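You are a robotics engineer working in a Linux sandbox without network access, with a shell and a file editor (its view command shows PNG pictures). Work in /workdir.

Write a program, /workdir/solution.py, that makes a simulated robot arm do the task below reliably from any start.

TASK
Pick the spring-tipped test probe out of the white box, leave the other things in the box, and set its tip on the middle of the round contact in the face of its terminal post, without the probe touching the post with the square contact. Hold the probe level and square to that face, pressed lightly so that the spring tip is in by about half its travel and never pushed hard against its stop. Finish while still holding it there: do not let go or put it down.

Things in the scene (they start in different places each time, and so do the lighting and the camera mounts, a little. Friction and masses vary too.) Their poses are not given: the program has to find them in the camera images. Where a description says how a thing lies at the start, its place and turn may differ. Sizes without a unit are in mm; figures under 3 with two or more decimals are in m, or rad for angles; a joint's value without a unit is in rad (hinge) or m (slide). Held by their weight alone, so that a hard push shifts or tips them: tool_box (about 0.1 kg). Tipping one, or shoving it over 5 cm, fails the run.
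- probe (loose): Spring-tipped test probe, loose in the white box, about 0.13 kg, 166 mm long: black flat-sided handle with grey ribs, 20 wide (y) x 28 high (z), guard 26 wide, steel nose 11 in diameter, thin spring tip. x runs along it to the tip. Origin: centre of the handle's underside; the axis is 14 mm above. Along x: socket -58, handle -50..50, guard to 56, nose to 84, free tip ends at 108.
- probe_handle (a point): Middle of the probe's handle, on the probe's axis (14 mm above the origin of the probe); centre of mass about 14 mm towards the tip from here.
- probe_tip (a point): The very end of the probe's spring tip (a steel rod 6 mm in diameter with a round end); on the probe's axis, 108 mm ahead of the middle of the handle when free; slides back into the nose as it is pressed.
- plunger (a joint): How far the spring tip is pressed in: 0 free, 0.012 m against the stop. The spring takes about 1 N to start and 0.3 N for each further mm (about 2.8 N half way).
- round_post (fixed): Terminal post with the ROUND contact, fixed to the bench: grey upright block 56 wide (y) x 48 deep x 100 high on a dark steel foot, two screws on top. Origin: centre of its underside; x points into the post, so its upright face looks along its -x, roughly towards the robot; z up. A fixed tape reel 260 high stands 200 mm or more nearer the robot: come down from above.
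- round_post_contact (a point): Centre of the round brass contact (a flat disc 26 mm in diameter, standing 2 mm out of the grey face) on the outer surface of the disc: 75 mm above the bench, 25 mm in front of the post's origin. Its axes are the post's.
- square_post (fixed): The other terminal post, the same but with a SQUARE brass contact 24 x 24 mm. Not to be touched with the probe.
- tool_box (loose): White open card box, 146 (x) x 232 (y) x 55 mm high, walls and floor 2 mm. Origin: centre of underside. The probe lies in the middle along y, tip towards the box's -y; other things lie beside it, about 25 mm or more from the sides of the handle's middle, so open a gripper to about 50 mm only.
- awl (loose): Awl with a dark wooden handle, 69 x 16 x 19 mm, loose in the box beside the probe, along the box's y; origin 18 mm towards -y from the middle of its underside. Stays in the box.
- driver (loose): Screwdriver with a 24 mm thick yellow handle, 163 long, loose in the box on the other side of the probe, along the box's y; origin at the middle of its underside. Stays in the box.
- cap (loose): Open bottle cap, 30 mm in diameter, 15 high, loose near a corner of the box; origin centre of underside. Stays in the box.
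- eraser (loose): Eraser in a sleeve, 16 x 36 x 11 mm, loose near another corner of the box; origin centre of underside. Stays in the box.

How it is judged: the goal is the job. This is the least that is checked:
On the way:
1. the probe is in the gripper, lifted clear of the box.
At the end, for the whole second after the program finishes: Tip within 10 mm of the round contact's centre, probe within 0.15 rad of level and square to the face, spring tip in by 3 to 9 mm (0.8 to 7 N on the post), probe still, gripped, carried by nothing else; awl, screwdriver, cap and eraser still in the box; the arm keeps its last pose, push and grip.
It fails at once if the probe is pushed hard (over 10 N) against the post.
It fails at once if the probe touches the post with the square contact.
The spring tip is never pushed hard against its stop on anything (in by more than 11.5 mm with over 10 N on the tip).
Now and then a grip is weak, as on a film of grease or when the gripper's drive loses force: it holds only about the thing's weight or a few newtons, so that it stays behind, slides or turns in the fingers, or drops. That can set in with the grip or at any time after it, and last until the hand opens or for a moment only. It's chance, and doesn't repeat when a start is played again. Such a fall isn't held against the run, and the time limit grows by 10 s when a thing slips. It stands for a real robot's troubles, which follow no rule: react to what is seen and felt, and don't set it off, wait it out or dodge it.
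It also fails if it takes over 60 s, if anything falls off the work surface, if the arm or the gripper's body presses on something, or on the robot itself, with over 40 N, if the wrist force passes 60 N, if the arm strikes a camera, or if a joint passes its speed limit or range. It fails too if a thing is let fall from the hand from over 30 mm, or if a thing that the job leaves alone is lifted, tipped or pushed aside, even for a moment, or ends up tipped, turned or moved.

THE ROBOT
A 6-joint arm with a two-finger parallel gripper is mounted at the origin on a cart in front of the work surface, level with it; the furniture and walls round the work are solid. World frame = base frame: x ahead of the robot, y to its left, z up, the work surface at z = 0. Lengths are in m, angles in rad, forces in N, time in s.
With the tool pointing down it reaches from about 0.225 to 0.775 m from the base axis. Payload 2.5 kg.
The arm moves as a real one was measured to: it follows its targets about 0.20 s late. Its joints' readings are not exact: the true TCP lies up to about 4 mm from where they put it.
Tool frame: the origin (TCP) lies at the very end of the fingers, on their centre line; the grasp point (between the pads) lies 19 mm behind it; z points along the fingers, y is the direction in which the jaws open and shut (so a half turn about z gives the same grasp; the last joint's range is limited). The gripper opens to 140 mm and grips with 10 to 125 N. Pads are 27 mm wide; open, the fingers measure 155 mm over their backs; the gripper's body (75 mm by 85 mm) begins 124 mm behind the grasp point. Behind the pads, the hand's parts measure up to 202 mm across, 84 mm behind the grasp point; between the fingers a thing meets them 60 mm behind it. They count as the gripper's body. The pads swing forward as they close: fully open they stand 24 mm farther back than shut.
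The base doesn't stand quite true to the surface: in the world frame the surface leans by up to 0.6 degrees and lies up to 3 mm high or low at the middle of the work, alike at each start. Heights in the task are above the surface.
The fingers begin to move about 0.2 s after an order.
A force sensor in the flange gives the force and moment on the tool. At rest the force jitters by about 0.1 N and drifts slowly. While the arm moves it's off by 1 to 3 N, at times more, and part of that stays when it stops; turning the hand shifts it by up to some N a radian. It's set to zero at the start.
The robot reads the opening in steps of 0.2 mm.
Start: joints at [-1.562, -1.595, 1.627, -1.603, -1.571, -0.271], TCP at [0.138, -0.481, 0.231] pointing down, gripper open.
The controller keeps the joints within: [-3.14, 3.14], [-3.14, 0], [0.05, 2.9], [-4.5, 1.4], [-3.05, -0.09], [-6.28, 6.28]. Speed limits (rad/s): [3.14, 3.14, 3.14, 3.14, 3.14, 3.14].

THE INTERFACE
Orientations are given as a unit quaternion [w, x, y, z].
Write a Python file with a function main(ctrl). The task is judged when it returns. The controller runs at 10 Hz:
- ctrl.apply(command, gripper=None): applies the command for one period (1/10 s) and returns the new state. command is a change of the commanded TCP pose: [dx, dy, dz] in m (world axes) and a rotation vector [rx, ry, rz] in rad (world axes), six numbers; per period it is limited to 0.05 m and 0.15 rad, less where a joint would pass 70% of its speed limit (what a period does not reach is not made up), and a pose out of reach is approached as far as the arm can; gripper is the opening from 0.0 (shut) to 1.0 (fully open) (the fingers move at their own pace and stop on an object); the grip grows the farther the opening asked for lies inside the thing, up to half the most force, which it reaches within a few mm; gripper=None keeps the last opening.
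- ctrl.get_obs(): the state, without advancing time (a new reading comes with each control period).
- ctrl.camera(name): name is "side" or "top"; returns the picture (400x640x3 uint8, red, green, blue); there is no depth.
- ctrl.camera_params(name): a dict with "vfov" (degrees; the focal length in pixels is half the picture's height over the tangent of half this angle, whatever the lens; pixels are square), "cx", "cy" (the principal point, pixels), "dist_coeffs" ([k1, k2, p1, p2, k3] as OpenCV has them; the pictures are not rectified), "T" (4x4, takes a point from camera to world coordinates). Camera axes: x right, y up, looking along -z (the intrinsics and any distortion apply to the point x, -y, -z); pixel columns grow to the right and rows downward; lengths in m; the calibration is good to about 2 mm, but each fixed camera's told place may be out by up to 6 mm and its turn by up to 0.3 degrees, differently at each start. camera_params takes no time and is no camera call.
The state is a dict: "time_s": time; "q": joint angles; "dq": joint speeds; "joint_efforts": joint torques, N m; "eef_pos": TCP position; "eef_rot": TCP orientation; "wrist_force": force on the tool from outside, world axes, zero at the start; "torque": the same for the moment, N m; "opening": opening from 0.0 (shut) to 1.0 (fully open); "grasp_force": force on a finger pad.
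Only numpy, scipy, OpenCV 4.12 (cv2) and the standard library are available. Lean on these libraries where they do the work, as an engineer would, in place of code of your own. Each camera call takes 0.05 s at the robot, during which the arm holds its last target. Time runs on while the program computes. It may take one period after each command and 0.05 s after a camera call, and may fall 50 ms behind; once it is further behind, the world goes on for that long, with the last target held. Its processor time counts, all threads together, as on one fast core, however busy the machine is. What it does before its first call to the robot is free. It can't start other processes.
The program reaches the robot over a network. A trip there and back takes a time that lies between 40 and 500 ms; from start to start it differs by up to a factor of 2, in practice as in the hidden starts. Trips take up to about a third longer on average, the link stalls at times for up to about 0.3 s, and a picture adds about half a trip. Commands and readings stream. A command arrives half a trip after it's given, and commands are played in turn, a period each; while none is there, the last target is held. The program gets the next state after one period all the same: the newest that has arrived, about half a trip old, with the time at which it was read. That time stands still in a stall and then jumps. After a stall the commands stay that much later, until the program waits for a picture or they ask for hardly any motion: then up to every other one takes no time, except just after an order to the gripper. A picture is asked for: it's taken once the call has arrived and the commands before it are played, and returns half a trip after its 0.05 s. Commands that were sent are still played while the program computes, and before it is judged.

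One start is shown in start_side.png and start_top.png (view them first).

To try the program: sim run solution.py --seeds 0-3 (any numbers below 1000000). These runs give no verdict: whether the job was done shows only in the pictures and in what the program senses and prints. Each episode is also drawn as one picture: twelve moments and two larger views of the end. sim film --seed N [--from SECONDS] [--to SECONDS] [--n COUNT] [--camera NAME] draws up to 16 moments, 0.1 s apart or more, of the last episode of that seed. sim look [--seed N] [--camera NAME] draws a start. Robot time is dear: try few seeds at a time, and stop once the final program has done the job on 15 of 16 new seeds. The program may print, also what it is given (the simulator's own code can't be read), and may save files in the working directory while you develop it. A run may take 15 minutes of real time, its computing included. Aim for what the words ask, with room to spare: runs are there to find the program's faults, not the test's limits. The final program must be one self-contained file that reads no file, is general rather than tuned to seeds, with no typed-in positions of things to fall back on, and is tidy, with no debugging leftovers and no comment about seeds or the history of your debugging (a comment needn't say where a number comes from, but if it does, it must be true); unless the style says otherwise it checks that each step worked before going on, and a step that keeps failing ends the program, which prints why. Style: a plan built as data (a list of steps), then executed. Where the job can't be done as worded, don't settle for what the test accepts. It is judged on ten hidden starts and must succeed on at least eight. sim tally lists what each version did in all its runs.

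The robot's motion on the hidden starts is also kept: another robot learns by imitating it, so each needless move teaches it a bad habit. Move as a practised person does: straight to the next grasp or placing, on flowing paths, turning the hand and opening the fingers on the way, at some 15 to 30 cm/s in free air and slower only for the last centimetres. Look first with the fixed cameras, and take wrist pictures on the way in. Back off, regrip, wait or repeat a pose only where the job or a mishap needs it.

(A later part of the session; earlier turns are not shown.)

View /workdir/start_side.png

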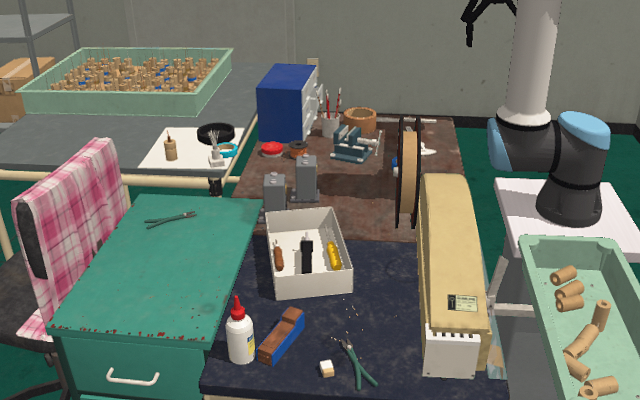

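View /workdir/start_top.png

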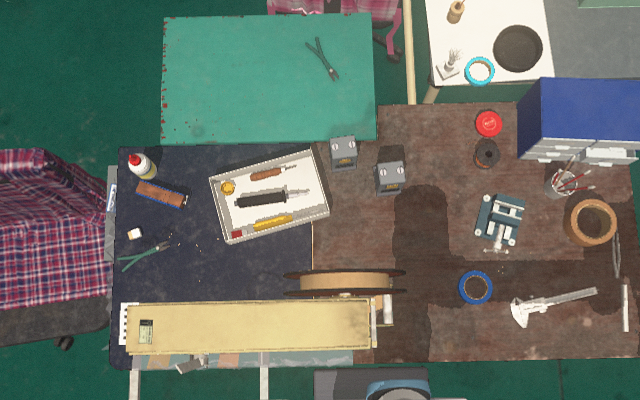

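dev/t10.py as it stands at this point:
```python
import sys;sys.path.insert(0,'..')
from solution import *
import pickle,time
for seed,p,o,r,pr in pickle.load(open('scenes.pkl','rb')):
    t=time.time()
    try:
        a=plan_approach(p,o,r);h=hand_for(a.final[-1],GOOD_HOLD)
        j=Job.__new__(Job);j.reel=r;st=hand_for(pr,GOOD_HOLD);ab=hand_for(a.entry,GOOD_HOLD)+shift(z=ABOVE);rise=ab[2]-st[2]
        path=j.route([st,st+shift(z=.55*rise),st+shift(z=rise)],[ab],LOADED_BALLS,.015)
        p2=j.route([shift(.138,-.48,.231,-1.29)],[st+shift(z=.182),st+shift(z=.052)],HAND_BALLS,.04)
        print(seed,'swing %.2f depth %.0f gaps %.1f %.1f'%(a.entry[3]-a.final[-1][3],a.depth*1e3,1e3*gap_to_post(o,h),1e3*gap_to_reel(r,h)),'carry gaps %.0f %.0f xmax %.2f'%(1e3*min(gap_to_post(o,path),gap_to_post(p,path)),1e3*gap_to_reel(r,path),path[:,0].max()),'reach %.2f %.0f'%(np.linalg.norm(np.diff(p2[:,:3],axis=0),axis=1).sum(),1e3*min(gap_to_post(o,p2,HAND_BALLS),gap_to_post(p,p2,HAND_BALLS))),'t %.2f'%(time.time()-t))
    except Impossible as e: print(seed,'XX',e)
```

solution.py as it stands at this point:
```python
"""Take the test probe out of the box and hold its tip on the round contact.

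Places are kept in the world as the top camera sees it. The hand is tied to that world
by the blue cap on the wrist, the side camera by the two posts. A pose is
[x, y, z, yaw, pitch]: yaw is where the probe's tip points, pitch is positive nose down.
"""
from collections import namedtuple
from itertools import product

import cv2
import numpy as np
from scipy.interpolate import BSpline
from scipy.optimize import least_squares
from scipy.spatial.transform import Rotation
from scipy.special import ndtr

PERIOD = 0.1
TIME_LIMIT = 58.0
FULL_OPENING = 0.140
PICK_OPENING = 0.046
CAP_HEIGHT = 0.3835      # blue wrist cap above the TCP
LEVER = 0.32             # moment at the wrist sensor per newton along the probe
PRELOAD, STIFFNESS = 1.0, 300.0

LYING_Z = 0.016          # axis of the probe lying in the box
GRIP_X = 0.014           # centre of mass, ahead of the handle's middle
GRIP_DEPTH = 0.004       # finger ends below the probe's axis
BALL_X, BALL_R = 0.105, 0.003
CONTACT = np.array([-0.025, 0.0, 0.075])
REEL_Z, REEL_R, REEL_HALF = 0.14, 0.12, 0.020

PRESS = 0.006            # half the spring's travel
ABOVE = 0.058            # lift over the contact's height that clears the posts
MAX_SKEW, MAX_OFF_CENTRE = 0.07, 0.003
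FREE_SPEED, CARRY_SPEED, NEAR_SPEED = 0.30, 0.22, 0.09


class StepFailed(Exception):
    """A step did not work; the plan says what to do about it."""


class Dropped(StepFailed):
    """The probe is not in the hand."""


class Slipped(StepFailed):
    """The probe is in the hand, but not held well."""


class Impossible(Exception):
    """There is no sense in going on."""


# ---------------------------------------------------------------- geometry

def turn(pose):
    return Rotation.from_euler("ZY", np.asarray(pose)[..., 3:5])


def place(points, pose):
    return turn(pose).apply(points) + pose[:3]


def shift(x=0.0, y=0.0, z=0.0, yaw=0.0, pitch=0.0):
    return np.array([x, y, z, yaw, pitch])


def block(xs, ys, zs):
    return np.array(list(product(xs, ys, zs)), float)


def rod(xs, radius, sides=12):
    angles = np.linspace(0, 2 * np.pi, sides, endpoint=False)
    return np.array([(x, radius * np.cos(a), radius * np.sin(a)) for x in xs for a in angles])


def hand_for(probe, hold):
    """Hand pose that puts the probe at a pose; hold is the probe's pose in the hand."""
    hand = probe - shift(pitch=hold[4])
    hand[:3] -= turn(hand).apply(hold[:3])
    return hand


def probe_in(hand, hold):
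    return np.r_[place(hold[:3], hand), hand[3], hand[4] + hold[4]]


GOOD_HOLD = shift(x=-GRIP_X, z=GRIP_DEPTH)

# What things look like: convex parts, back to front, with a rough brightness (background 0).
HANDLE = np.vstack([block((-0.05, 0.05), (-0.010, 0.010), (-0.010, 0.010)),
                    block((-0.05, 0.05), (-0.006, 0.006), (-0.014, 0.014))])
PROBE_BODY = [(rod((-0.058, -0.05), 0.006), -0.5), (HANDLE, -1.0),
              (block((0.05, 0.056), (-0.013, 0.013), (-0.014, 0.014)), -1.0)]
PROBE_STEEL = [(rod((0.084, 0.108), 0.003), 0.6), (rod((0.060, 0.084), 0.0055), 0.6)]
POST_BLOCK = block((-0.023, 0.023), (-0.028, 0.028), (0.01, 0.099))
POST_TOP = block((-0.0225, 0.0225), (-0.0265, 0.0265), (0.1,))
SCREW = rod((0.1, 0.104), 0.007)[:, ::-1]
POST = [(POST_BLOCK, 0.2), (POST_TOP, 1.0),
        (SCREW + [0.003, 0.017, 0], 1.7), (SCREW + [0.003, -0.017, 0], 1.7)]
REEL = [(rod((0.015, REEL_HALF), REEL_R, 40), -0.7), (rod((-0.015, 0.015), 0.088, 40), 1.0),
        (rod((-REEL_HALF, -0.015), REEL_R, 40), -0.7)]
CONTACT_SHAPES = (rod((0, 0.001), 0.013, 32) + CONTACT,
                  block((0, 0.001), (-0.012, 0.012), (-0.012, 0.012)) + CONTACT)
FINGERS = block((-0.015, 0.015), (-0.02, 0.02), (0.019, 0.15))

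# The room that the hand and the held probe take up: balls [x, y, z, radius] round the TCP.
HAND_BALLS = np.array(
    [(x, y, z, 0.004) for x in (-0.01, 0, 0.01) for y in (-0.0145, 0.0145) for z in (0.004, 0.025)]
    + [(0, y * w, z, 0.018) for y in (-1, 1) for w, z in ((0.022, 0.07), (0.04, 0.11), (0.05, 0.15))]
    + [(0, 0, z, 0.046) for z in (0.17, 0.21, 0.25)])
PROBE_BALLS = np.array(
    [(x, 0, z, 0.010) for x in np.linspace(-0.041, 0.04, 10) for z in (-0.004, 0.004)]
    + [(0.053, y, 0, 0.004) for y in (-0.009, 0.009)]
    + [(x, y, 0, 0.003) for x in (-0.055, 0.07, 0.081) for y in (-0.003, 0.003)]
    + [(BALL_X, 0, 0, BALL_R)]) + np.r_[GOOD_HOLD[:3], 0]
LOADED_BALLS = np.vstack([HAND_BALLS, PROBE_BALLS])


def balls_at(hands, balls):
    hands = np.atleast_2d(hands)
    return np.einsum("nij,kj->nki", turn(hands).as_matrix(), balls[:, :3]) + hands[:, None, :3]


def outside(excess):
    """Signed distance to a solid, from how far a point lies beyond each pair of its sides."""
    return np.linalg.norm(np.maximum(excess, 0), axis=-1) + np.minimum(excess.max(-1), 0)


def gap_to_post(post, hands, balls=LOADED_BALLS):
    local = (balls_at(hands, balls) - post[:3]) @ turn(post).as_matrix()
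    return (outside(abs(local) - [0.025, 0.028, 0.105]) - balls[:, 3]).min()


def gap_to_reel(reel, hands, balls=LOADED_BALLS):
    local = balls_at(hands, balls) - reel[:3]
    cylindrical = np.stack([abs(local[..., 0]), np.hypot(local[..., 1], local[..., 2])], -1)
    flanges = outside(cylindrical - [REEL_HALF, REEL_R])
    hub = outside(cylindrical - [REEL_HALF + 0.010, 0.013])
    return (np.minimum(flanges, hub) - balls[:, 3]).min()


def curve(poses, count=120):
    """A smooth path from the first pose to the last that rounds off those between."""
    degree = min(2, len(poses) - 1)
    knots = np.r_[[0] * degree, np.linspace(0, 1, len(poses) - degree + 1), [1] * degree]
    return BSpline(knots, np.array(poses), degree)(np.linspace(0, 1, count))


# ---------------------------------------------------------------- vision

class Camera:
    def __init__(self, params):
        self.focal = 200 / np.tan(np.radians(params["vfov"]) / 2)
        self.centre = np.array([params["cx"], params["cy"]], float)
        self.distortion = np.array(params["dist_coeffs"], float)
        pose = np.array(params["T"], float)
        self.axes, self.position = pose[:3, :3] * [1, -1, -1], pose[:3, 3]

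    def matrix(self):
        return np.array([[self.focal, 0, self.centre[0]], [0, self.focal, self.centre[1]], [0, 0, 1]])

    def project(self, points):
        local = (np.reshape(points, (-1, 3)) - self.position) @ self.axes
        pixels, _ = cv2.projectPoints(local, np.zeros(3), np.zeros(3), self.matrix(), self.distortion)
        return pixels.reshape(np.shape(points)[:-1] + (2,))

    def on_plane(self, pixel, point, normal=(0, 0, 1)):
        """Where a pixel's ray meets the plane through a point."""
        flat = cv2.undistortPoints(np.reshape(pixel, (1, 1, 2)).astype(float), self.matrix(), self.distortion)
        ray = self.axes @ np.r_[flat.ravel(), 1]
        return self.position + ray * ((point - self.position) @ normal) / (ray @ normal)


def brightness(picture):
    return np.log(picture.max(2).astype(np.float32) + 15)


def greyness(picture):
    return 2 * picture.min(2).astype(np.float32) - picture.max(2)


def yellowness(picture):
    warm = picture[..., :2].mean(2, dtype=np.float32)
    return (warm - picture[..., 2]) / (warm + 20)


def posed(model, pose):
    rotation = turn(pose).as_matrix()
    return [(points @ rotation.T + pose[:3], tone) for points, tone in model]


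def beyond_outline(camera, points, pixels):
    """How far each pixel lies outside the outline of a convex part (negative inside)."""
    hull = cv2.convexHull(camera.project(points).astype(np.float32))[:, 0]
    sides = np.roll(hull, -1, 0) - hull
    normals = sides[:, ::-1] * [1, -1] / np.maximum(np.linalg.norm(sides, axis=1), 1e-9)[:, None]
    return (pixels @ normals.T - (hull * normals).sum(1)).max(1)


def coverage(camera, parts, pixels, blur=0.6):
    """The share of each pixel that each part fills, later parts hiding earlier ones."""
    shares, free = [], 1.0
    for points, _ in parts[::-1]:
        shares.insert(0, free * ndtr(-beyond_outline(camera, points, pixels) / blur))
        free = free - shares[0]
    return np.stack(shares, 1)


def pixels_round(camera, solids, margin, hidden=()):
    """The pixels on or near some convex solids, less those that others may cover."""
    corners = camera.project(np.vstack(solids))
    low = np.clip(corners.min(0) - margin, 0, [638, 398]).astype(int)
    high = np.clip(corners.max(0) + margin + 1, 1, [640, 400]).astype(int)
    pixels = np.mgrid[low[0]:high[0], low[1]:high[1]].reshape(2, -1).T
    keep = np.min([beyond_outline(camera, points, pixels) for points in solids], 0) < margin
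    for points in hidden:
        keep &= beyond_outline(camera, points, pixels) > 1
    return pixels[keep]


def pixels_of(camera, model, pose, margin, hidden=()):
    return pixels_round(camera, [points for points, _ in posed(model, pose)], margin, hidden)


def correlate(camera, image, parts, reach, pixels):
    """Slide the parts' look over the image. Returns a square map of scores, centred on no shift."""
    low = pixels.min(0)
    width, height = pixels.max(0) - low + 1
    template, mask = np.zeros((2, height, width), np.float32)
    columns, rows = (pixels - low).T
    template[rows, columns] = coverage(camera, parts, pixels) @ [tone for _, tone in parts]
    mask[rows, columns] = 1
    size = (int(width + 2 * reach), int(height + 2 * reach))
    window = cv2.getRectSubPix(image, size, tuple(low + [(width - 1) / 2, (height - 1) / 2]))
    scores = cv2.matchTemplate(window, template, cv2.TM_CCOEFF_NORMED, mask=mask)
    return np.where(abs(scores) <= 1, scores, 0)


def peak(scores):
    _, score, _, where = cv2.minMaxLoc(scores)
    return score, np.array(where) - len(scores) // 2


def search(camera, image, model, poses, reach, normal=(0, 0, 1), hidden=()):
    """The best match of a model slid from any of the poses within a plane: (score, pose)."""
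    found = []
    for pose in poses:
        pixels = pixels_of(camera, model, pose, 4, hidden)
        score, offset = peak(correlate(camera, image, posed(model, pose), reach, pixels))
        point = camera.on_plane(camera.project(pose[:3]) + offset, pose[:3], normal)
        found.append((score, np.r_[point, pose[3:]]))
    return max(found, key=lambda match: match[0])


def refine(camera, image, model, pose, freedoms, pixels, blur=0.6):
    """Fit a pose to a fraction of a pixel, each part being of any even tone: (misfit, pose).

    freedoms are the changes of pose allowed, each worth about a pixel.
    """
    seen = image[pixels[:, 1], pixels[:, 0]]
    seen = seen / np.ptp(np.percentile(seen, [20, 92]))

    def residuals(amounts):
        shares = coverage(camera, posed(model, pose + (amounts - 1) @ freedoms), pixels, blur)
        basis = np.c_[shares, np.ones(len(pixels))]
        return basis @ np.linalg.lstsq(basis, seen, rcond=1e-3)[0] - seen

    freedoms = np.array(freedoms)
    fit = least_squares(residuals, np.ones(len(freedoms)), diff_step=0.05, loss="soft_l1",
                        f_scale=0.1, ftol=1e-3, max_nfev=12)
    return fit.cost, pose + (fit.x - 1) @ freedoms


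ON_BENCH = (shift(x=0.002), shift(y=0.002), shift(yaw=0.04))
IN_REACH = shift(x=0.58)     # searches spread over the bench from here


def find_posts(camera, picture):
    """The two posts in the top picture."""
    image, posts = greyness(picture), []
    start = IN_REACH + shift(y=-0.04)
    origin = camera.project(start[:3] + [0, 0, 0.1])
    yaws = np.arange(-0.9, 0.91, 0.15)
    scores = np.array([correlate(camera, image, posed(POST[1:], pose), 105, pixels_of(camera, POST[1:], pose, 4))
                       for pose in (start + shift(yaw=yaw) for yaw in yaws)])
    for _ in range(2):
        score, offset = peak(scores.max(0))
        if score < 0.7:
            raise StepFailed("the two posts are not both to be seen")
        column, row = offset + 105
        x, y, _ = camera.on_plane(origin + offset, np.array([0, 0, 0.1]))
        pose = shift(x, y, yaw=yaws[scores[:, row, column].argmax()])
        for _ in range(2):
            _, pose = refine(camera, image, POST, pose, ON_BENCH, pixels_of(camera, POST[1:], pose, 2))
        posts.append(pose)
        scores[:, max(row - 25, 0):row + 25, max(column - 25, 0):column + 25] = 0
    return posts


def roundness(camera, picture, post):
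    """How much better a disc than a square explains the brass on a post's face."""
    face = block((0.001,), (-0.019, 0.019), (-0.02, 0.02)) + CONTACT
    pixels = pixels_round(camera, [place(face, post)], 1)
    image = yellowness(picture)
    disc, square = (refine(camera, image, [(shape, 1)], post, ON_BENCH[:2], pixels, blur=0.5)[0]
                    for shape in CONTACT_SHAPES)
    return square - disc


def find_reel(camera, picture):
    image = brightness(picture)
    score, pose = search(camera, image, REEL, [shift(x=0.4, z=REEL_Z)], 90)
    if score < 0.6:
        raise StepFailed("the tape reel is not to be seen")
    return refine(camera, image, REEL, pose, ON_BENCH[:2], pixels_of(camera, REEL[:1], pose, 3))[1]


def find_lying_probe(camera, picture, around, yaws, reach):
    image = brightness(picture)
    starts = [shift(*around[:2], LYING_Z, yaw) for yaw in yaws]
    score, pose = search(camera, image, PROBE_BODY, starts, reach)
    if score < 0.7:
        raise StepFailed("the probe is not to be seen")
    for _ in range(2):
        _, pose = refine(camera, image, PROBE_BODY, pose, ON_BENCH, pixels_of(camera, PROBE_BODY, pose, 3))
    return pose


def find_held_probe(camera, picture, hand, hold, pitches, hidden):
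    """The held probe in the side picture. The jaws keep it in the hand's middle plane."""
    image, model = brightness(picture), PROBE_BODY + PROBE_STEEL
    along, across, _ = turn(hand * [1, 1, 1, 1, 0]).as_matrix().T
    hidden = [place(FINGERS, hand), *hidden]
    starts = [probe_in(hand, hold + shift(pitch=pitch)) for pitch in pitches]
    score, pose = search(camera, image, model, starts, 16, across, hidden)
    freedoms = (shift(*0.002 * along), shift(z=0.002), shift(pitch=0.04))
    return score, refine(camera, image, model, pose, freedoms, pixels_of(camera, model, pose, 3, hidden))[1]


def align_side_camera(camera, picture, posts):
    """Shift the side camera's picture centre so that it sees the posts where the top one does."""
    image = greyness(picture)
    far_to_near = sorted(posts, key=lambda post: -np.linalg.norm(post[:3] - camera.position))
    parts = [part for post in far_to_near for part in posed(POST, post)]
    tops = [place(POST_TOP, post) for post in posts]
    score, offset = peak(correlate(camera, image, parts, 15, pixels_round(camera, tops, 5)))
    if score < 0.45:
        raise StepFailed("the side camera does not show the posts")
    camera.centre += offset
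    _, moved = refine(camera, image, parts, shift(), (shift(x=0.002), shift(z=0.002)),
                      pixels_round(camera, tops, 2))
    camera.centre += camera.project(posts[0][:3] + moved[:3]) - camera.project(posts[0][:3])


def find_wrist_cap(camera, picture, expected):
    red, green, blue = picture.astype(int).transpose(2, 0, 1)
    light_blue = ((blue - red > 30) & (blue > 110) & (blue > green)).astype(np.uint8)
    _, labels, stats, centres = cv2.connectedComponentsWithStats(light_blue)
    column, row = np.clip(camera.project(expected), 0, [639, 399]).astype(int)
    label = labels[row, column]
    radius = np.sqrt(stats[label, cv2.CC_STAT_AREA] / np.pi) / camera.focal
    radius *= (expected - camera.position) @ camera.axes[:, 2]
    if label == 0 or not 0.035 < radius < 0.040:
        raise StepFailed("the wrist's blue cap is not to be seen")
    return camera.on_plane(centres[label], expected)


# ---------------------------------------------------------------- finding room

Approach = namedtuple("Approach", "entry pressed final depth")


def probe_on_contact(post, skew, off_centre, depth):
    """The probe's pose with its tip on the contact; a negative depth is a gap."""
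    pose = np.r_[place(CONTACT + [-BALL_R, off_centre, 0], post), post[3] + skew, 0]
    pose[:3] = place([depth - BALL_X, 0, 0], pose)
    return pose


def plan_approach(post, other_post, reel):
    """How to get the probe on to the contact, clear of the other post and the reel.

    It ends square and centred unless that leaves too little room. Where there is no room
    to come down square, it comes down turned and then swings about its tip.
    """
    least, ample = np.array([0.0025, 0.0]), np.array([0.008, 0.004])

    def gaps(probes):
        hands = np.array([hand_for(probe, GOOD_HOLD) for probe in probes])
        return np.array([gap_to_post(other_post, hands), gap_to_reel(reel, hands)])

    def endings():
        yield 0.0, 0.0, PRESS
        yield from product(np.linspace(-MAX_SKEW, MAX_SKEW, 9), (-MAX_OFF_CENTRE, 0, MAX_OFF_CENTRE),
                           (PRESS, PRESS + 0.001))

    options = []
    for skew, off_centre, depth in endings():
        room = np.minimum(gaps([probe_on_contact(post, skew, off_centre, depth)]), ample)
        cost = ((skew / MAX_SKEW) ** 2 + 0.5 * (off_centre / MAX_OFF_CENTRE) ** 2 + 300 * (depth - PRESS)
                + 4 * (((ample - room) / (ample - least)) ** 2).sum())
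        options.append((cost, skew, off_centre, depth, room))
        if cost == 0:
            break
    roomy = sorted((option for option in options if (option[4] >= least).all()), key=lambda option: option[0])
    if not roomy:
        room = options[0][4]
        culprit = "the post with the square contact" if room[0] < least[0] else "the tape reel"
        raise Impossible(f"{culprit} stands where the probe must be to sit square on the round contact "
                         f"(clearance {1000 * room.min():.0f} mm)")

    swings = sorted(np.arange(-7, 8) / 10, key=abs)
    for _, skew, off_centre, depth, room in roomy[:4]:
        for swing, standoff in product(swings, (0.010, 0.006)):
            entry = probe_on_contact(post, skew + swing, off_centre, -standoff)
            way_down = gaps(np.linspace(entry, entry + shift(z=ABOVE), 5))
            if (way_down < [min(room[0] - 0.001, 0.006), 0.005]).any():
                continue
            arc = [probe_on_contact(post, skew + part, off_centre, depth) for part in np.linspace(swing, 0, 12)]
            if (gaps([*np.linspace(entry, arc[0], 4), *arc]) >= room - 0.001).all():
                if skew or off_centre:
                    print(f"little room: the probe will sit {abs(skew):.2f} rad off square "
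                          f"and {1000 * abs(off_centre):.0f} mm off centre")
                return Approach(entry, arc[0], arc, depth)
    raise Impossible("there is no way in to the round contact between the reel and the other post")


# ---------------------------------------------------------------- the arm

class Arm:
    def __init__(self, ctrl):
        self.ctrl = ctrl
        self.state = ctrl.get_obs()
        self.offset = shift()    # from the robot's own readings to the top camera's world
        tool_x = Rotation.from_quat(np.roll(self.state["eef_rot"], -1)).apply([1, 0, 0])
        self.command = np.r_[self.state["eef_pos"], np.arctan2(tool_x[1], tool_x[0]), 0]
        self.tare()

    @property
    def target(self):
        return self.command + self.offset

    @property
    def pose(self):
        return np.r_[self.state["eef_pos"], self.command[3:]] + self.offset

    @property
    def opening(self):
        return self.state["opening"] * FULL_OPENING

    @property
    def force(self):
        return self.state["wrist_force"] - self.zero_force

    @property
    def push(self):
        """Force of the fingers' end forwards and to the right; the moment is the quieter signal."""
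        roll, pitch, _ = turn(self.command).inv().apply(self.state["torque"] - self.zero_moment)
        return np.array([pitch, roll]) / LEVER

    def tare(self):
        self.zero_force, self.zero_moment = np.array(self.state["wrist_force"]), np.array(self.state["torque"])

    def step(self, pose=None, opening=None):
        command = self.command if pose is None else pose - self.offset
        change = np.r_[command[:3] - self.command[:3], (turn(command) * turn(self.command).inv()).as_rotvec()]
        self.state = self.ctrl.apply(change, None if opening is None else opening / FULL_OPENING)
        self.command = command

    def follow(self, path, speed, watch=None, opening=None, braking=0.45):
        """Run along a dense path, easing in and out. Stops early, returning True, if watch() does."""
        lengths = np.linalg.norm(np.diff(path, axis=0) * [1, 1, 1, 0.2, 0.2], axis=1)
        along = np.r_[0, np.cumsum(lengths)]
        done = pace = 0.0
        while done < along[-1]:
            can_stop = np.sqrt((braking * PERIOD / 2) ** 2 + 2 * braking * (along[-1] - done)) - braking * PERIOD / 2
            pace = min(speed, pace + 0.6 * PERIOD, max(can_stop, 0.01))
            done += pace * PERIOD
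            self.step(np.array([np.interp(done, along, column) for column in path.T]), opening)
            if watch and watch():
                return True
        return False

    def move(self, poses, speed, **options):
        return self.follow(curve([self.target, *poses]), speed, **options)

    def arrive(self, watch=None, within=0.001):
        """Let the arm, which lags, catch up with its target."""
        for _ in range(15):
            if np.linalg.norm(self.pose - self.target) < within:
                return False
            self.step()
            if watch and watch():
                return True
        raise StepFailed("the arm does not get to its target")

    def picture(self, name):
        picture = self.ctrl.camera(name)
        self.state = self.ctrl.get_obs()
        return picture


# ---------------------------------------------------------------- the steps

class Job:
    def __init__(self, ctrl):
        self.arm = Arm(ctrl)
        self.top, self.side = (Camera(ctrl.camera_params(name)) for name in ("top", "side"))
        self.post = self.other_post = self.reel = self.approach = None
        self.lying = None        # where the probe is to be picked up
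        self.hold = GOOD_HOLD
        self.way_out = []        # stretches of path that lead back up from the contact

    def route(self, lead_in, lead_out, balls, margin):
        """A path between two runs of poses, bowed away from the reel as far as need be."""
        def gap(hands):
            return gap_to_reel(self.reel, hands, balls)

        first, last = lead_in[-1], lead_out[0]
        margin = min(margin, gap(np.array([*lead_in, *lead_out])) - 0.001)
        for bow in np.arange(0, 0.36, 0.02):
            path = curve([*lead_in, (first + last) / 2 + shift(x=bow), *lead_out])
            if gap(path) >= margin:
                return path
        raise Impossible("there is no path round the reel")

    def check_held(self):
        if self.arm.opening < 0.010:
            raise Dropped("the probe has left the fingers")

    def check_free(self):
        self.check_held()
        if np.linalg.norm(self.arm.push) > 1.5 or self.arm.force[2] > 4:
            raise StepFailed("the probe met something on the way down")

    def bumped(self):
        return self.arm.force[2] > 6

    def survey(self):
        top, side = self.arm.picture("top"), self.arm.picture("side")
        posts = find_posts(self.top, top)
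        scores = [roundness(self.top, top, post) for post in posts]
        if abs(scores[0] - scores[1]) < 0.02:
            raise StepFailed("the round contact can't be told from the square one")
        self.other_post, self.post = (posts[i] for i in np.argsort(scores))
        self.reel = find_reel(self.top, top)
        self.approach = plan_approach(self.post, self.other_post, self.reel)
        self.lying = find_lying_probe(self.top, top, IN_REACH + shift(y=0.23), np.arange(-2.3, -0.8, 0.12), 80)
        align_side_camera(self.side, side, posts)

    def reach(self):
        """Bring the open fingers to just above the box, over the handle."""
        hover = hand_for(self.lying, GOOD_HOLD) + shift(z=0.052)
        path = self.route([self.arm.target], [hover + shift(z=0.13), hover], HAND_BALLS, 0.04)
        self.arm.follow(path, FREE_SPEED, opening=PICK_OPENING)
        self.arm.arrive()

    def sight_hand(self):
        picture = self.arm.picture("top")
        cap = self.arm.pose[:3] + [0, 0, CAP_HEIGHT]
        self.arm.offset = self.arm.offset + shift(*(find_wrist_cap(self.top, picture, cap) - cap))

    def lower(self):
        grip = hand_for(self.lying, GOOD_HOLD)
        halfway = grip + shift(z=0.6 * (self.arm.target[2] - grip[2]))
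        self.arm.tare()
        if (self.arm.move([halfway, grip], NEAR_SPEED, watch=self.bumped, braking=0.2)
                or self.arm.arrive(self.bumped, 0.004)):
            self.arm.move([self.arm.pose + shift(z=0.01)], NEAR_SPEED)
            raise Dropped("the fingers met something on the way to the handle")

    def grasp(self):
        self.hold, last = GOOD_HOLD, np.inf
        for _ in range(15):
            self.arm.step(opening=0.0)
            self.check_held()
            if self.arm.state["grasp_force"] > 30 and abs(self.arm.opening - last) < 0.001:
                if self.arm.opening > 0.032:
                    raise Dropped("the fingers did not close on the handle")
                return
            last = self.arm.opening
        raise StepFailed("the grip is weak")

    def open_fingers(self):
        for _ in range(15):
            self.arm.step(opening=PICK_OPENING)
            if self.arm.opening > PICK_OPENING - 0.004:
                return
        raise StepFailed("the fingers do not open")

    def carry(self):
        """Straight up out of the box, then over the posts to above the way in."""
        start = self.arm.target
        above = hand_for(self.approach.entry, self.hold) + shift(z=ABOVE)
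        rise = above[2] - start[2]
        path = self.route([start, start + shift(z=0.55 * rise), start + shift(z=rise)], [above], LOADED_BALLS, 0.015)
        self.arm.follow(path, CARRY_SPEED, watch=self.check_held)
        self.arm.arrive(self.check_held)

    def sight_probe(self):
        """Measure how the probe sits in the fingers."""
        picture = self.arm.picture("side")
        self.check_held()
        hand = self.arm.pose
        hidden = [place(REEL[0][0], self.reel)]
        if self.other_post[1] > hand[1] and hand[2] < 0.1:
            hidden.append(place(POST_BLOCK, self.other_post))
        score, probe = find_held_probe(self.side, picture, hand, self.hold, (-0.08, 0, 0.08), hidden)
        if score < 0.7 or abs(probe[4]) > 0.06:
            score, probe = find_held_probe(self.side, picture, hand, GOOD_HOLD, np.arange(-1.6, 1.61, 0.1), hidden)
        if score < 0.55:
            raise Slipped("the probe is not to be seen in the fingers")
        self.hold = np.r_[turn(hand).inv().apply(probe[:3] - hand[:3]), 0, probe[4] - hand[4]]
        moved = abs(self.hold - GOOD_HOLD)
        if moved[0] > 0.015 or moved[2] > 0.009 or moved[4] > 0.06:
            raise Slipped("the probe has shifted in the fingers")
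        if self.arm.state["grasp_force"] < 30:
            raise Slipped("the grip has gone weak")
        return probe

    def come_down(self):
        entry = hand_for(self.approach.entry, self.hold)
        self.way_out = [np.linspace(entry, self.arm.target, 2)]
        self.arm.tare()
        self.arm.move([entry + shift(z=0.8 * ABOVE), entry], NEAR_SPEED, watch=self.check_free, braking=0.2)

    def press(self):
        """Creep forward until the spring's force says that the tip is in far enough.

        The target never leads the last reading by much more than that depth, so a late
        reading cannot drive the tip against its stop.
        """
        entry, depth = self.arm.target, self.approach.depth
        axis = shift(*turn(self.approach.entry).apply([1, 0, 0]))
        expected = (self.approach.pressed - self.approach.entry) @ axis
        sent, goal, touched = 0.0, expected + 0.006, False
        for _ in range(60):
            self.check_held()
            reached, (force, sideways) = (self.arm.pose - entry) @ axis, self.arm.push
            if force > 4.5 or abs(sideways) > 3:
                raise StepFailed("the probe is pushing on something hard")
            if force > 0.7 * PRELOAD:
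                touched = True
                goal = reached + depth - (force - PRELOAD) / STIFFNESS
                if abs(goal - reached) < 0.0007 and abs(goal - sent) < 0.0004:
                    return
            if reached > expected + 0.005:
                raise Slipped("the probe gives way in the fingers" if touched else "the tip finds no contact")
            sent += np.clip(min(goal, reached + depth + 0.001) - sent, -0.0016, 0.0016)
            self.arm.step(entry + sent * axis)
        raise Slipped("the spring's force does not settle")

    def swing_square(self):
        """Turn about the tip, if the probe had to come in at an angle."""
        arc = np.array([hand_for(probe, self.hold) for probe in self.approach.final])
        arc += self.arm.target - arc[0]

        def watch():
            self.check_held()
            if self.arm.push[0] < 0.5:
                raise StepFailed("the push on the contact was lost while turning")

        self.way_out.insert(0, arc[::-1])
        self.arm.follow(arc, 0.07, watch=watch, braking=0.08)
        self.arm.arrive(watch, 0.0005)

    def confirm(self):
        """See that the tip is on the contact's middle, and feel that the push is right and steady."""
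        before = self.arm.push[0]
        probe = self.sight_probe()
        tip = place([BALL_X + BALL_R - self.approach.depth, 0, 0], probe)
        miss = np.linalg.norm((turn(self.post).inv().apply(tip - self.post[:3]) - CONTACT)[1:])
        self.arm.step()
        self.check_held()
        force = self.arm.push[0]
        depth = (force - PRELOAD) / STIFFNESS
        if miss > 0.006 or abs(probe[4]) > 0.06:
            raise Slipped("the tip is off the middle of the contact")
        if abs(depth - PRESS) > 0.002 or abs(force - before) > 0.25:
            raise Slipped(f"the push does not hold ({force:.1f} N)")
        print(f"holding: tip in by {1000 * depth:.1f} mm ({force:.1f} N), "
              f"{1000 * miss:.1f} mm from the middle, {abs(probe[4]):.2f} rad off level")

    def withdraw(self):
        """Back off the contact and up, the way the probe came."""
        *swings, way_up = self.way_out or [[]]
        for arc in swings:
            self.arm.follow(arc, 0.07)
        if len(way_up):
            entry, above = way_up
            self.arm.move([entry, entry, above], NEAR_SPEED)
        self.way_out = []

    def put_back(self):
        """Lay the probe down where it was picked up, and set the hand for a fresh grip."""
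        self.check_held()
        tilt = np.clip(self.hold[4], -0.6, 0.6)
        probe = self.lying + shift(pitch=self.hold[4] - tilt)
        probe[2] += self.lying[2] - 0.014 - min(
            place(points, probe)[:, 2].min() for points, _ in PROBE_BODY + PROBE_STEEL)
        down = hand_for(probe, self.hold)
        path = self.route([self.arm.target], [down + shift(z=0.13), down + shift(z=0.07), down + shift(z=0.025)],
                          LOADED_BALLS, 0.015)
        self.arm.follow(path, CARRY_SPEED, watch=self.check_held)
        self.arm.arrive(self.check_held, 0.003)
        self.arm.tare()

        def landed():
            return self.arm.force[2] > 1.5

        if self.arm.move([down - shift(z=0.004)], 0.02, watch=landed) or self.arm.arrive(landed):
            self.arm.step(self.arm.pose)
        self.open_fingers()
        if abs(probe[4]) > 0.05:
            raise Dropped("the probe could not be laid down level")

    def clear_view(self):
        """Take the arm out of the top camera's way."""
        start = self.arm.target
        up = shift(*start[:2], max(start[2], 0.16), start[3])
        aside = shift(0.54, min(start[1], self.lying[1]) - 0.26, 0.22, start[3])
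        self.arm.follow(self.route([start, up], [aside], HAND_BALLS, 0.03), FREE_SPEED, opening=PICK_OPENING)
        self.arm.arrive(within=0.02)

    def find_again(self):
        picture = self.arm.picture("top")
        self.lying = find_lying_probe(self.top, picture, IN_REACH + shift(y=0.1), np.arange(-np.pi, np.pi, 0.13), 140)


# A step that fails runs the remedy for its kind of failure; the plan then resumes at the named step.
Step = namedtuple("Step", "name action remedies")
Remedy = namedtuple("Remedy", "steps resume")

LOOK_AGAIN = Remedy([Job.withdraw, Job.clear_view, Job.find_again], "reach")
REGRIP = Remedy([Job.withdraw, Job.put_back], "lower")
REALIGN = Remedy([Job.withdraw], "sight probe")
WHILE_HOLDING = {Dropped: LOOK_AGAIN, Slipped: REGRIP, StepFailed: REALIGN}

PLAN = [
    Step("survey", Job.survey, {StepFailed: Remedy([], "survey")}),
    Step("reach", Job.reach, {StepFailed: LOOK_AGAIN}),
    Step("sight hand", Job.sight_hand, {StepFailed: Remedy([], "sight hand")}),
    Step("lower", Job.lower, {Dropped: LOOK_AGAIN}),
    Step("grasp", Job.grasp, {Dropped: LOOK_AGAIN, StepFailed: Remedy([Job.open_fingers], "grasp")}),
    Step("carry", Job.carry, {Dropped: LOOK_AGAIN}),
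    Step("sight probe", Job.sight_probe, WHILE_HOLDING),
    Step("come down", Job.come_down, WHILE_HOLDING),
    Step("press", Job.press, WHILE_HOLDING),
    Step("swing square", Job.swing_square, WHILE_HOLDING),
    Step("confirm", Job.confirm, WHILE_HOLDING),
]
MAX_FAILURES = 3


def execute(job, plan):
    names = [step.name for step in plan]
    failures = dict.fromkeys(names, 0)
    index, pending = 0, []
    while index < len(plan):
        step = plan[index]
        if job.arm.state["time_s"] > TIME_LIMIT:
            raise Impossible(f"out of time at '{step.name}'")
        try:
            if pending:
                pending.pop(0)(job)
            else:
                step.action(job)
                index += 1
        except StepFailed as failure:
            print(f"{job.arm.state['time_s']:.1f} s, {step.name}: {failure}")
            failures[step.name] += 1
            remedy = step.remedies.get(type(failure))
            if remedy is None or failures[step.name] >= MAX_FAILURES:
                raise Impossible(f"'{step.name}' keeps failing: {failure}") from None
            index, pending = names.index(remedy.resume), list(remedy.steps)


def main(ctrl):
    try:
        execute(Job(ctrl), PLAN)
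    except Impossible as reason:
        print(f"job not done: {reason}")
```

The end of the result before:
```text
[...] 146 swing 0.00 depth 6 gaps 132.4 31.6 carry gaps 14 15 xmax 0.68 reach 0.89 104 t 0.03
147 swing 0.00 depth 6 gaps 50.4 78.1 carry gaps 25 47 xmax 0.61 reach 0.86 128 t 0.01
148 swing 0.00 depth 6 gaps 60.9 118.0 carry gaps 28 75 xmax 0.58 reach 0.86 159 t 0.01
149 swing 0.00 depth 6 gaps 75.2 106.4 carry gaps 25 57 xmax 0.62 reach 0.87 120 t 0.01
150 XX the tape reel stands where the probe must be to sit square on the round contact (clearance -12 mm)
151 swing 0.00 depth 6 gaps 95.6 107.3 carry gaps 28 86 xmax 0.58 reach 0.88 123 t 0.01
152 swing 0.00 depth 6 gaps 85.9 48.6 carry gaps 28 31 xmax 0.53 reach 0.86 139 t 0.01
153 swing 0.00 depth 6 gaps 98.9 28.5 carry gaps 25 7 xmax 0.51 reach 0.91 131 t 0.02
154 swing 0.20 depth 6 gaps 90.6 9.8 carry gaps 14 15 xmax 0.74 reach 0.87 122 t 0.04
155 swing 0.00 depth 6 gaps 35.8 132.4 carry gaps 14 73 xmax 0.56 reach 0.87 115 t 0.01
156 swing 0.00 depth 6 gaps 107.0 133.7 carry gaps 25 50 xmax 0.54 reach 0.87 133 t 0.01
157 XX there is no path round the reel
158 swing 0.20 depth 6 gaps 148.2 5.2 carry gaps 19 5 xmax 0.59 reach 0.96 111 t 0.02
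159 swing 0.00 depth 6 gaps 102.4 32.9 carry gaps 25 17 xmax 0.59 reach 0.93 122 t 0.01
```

```bash
cd /workdir; python3 - <<'E'
s=open('solution.py').read()
i=s.index("        first, last = lead_in[-1]");j=s.index("    def check_held")
s=s[:i]+'''        first, last = lead_in[-1], lead_out[0]
        margin = min(margin, 0.8 * gap(np.array([*lead_in, *lead_out])))
        for bow, share in product(np.arange(0, 0.36, 0.02), (0.5, 0.75, 1.0, 1.1, 0.0)):
            path = curve([*lead_in, first + share * (last - first) + shift(x=bow), *lead_out])
            if gap(path) >= margin:
                return path
        raise Impossible("there is no path round the reel")

'''+s[j:]
open('solution.py','w').write(s)
E
cd dev; python3 t10.py | awk '$0~/XX/ || $11<20 || $3!=0 {print}' | grep -v -E "little|must be"
cat > wrap.py <<'E'
import sys; sys.path.insert(0,'/workdir')
import pickle,glob,numpy as np
import solution as S
class Rec:
    def __init__(s,c): s.c=c;s.log=[];s.pics=[];s.tag=''
    def get_obs(s): return s.c.get_obs()
    def camera_params(s,n): return s.c.camera_params(n)
    def apply(s,a,g=None):
        o=s.c.apply(a,g);s.log.append(dict(o,a=a,g=g,tag=s.tag));return o
    def camera(s,n):
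        p=s.c.camera(n);s.pics.append((s.tag,n,p,s.c.get_obs()));return p
def main(ctrl):
    r=Rec(ctrl);J=[];T=[]
    def wrap(name,f):
        def g(job):
            J[:]=[job];r.tag=name;T.append('%s %.1f'%(name,job.arm.state['time_s']));return f(job)
        return g
    S.PLAN[:]=[S.Step(p.name,wrap(p.name,p.action),{k:S.Remedy([wrap(f.__name__,f) for f in v.steps],v.resume) for k,v in p.remedies.items()}) for p in S.PLAN]
    try:
        S.main(r);j=J[0];n=len(r.log)
        print(' | '.join(T));print('off',(j.arm.offset[:2]*1e3).round(1),'hold',(j.hold*1e3).round(1),'post',j.post.round(3))
    finally:
        k=len(glob.glob('/workdir/dev/r_*'));print('rec',k);j=J[0]
        pickle.dump(dict(log=r.log,pics=r.pics,top_p=ctrl.camera_params('top'),side_p=ctrl.camera_params('side'),job={k:v for k,v in vars(j).items() if k!='arm'},off=j.arm.offset),open('/workdir/dev/r_%03d.pkl'%k,'wb'))
E
cd ..; sim run dev/wrap.py --seeds 0-3
```

```text
1 swing -0.30 depth 7 gaps 75.8 1.9 carry gaps 26 6 xmax 0.57 reach 0.97 102 t 0.06
8 swing 0.00 depth 6 gaps 32.4 176.1 carry gaps 14 107 xmax 0.61 reach 0.90 137 t 0.02
9 swing 0.00 depth 6 gaps 151.6 42.8 carry gaps 17 16 xmax 0.54 reach 0.92 111 t 0.08
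11 swing 0.00 depth 6 gaps 6.7 130.9 carry gaps 14 90 xmax 0.58 reach 0.86 98 t 0.03
100 swing -0.10 depth 6 gaps 5.5 102.2 carry gaps 27 83 xmax 0.57 reach 0.92 115 t 0.05
102 swing 0.20 depth 6 gaps 84.1 7.1 carry gaps 22 11 xmax 0.61 reach 0.87 98 t 0.03
106 swing 0.10 depth 6 gaps 88.9 13.9 carry gaps 14 16 xmax 0.56 reach 0.92 104 t 0.08
116 swing 0.00 depth 6 gaps 90.2 81.2 carry gaps 14 24 xmax 0.59 reach 0.95 97 t 0.03
121 swing -0.30 depth 7 gaps 74.8 2.6 carry gaps 25 9 xmax 0.59 reach 0.85 104 t 0.03
126 swing 0.00 depth 6 gaps 87.3 162.0 carry gaps 18 58 xmax 0.57 reach 0.92 112 t 0.04
133 swing 0.00 depth 6 gaps 96.3 146.4 carry gaps 14 63 xmax 0.58 reach 0.88 99 t 0.03
134 swing 0.40 depth 6 gaps 50.8 5.2 carry gaps 25 9 xmax 0.61 reach 0.93 100 t 0.04
136 swing 0.00 depth 6 gaps 148.5 27.6 carry gaps 16 19 xmax 0.57 reach 0.89 113 t 0.07
137 swing 0.00 depth 6 gaps 80.4 152.3 carry gaps 14 67 xmax 0.57 reach 0.90 97 t 0.04
139 swing 0.40 depth 6 gaps 107.4 8.9 carry gaps 14 18 xmax 0.56 reach 0.90 98 t 0.06
141 swing 0.00 depth 6 gaps 32.4 132.8 carry gaps 14 74 xmax 0.57 reach 0.88 110 t 0.03
144 XX there is no way in to the round contact between the reel and the other post
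146 swing 0.00 depth 6 gaps 132.4 31.6 carry gaps 14 19 xmax 0.56 reach 0.89 104 t 0.06
154 swing 0.20 depth 6 gaps 90.6 9.8 carry gaps 25 13 xmax 0.55 reach 0.87 122 t 0.06
155 swing 0.00 depth 6 gaps 35.8 132.4 carry gaps 14 73 xmax 0.56 reach 0.88 112 t 0.03
157 swing 0.10 depth 6 gaps 58.9 17.5 carry gaps 25 12 xmax 0.55 reach 0.96 119 t 0.07
158 swing 0.20 depth 6 gaps 148.2 5.2 carry gaps 25 5 xmax 0.55 reach 0.96 111 t 0.06
seed 0: ran (14.53 s, 0.37 s of it while the program computed)
  peaks (forces smoothed over 0.04 s; joint_speed as a share of its limit): {'wrist_N': 5.37, 'joint_speed': 0.35}
  printed:
    holding: tip in by 5.5 mm (2.7 N), 0.3 mm from the middle, 0.02 rad off level
    survey 0.0 | reach 0.3 | sight hand 4.9 | lower 5.1 | grasp 6.1 | carry 6.7 | sight probe 10.1 | come down 10.3 | press 11.3 | swing square 12.6 | confirm 12.9
    off [3.5 0. ] hold [-20.9   0.    6.5   0.   -6.1] post [ 0.707 -0.001  0.     0.106  0.   ]
    rec 1
seed 1: ran (32.39 s, 0.57 s of it while the program computed)
  peaks (forces smoothed over 0.04 s; joint_speed as a share of its limit): {'wrist_N': 5.59, 'joint_speed': 0.3}
  printed:
    little room: the probe will sit 0.07 rad off square and 3 mm off centre
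    14.9 s, swing square: the arm does not get to its target
    22.9 s, swing square: the arm does not get to its target
    30.9 s, swing square: the arm does not get to its target
    job not done: 'swing square' keeps failing: the arm does not get to its target
    survey 0.0 | reach 0.3 | sight hand 5.0 | lower 5.2 | grasp 6.2 | carry 6.8 | sight probe 9.1 | come down 9.3 | press 10.2 | swing square 12.0 | withdraw 14.9 | sight probe 17.0 | come down 17.2 | press 18.2 | swing square 20.0 | withdraw 22.9 | sight probe 24.9 | come down 25.1 | press 26.0 | swing square 28.0
    off [-5.   4.6] hold [-10.1   0.    1.9   0.    4.5] post [ 0.584  0.054  0.    -0.208  0.   ]
    rec 2
seed 2: ran (13.61 s, 0.33 s of it while the program computed)
  peaks (forces smoothed over 0.04 s; joint_speed as a share of its limit): {'wrist_N': 5.82, 'joint_speed': 0.37}
  printed:
    holding: tip in by 5.7 mm (2.7 N), 0.1 mm from the middle, 0.01 rad off level
    survey 0.0 | reach 0.4 | sight hand 4.4 | lower 4.6 | grasp 5.6 | carry 6.2 | sight probe 9.0 | come down 9.1 | press 10.0 | swing square 11.6 | confirm 11.9
    off [4.7 3.1] hold [-18.9  -0.    7.2   0.    5.7] post [ 0.692 -0.022  0.    -0.241  0.   ]
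    rec 0
seed 3: ran (42.03 s, 2.92 s of it while the program computed)
  peaks (forces smoothed over 0.04 s; joint_speed as a share of its limit): {'wrist_N': 6.16, 'joint_speed': 0.39}
  printed:
    9.6 s, sight probe: the probe has shifted in the fingers
    15.2 s, lower: the probe could not be laid down level
    25.2 s, sight probe: the probe has shifted in the fingers
    30.6 s, lower: the probe could not be laid down level
    40.5 s, sight probe: the probe has shifted in the fingers
    job not done: 'sight probe' keeps failing: the probe has shifted in the fingers
    survey 0.0 | reach 0.2 | sight hand 4.5 | lower 4.7 | grasp 5.7 | carry 6.2 | sight probe 9.4 | withdraw 9.6 | put_back 9.6 | withdraw 15.2 | clear_view 15.2 | find_again 17.3 | reach 17.5 | sight hand 20.4 | lower 20.6 | grasp 21.6 | carry 22.1 | sight probe 25.1 | withdraw 25.2 | put_back 25.2 | withdraw 30.6 | clear_view 30.6 | find_again 32.6 | reach 32.7 | sight hand 35.7 | lower 35.9 | grasp 36.9 | carry 37.4 | sight probe 40.4
    off [-0.2 -2.6] hold [   14.7    -0.     40.6     0.  -1099.9] post [ 0.563 -0.134  0.    -0.279  0.   ]
    rec 3
seed 0 drawn, picture: /workdir/pics/film_20_0.png
seed 1 drawn, picture: /workdir/pics/film_20_1.png
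seed 2 drawn, picture: /workdir/pics/film_20_2.png
seed 3 drawn, picture: /workdir/pics/film_20_3.png
4 run
```

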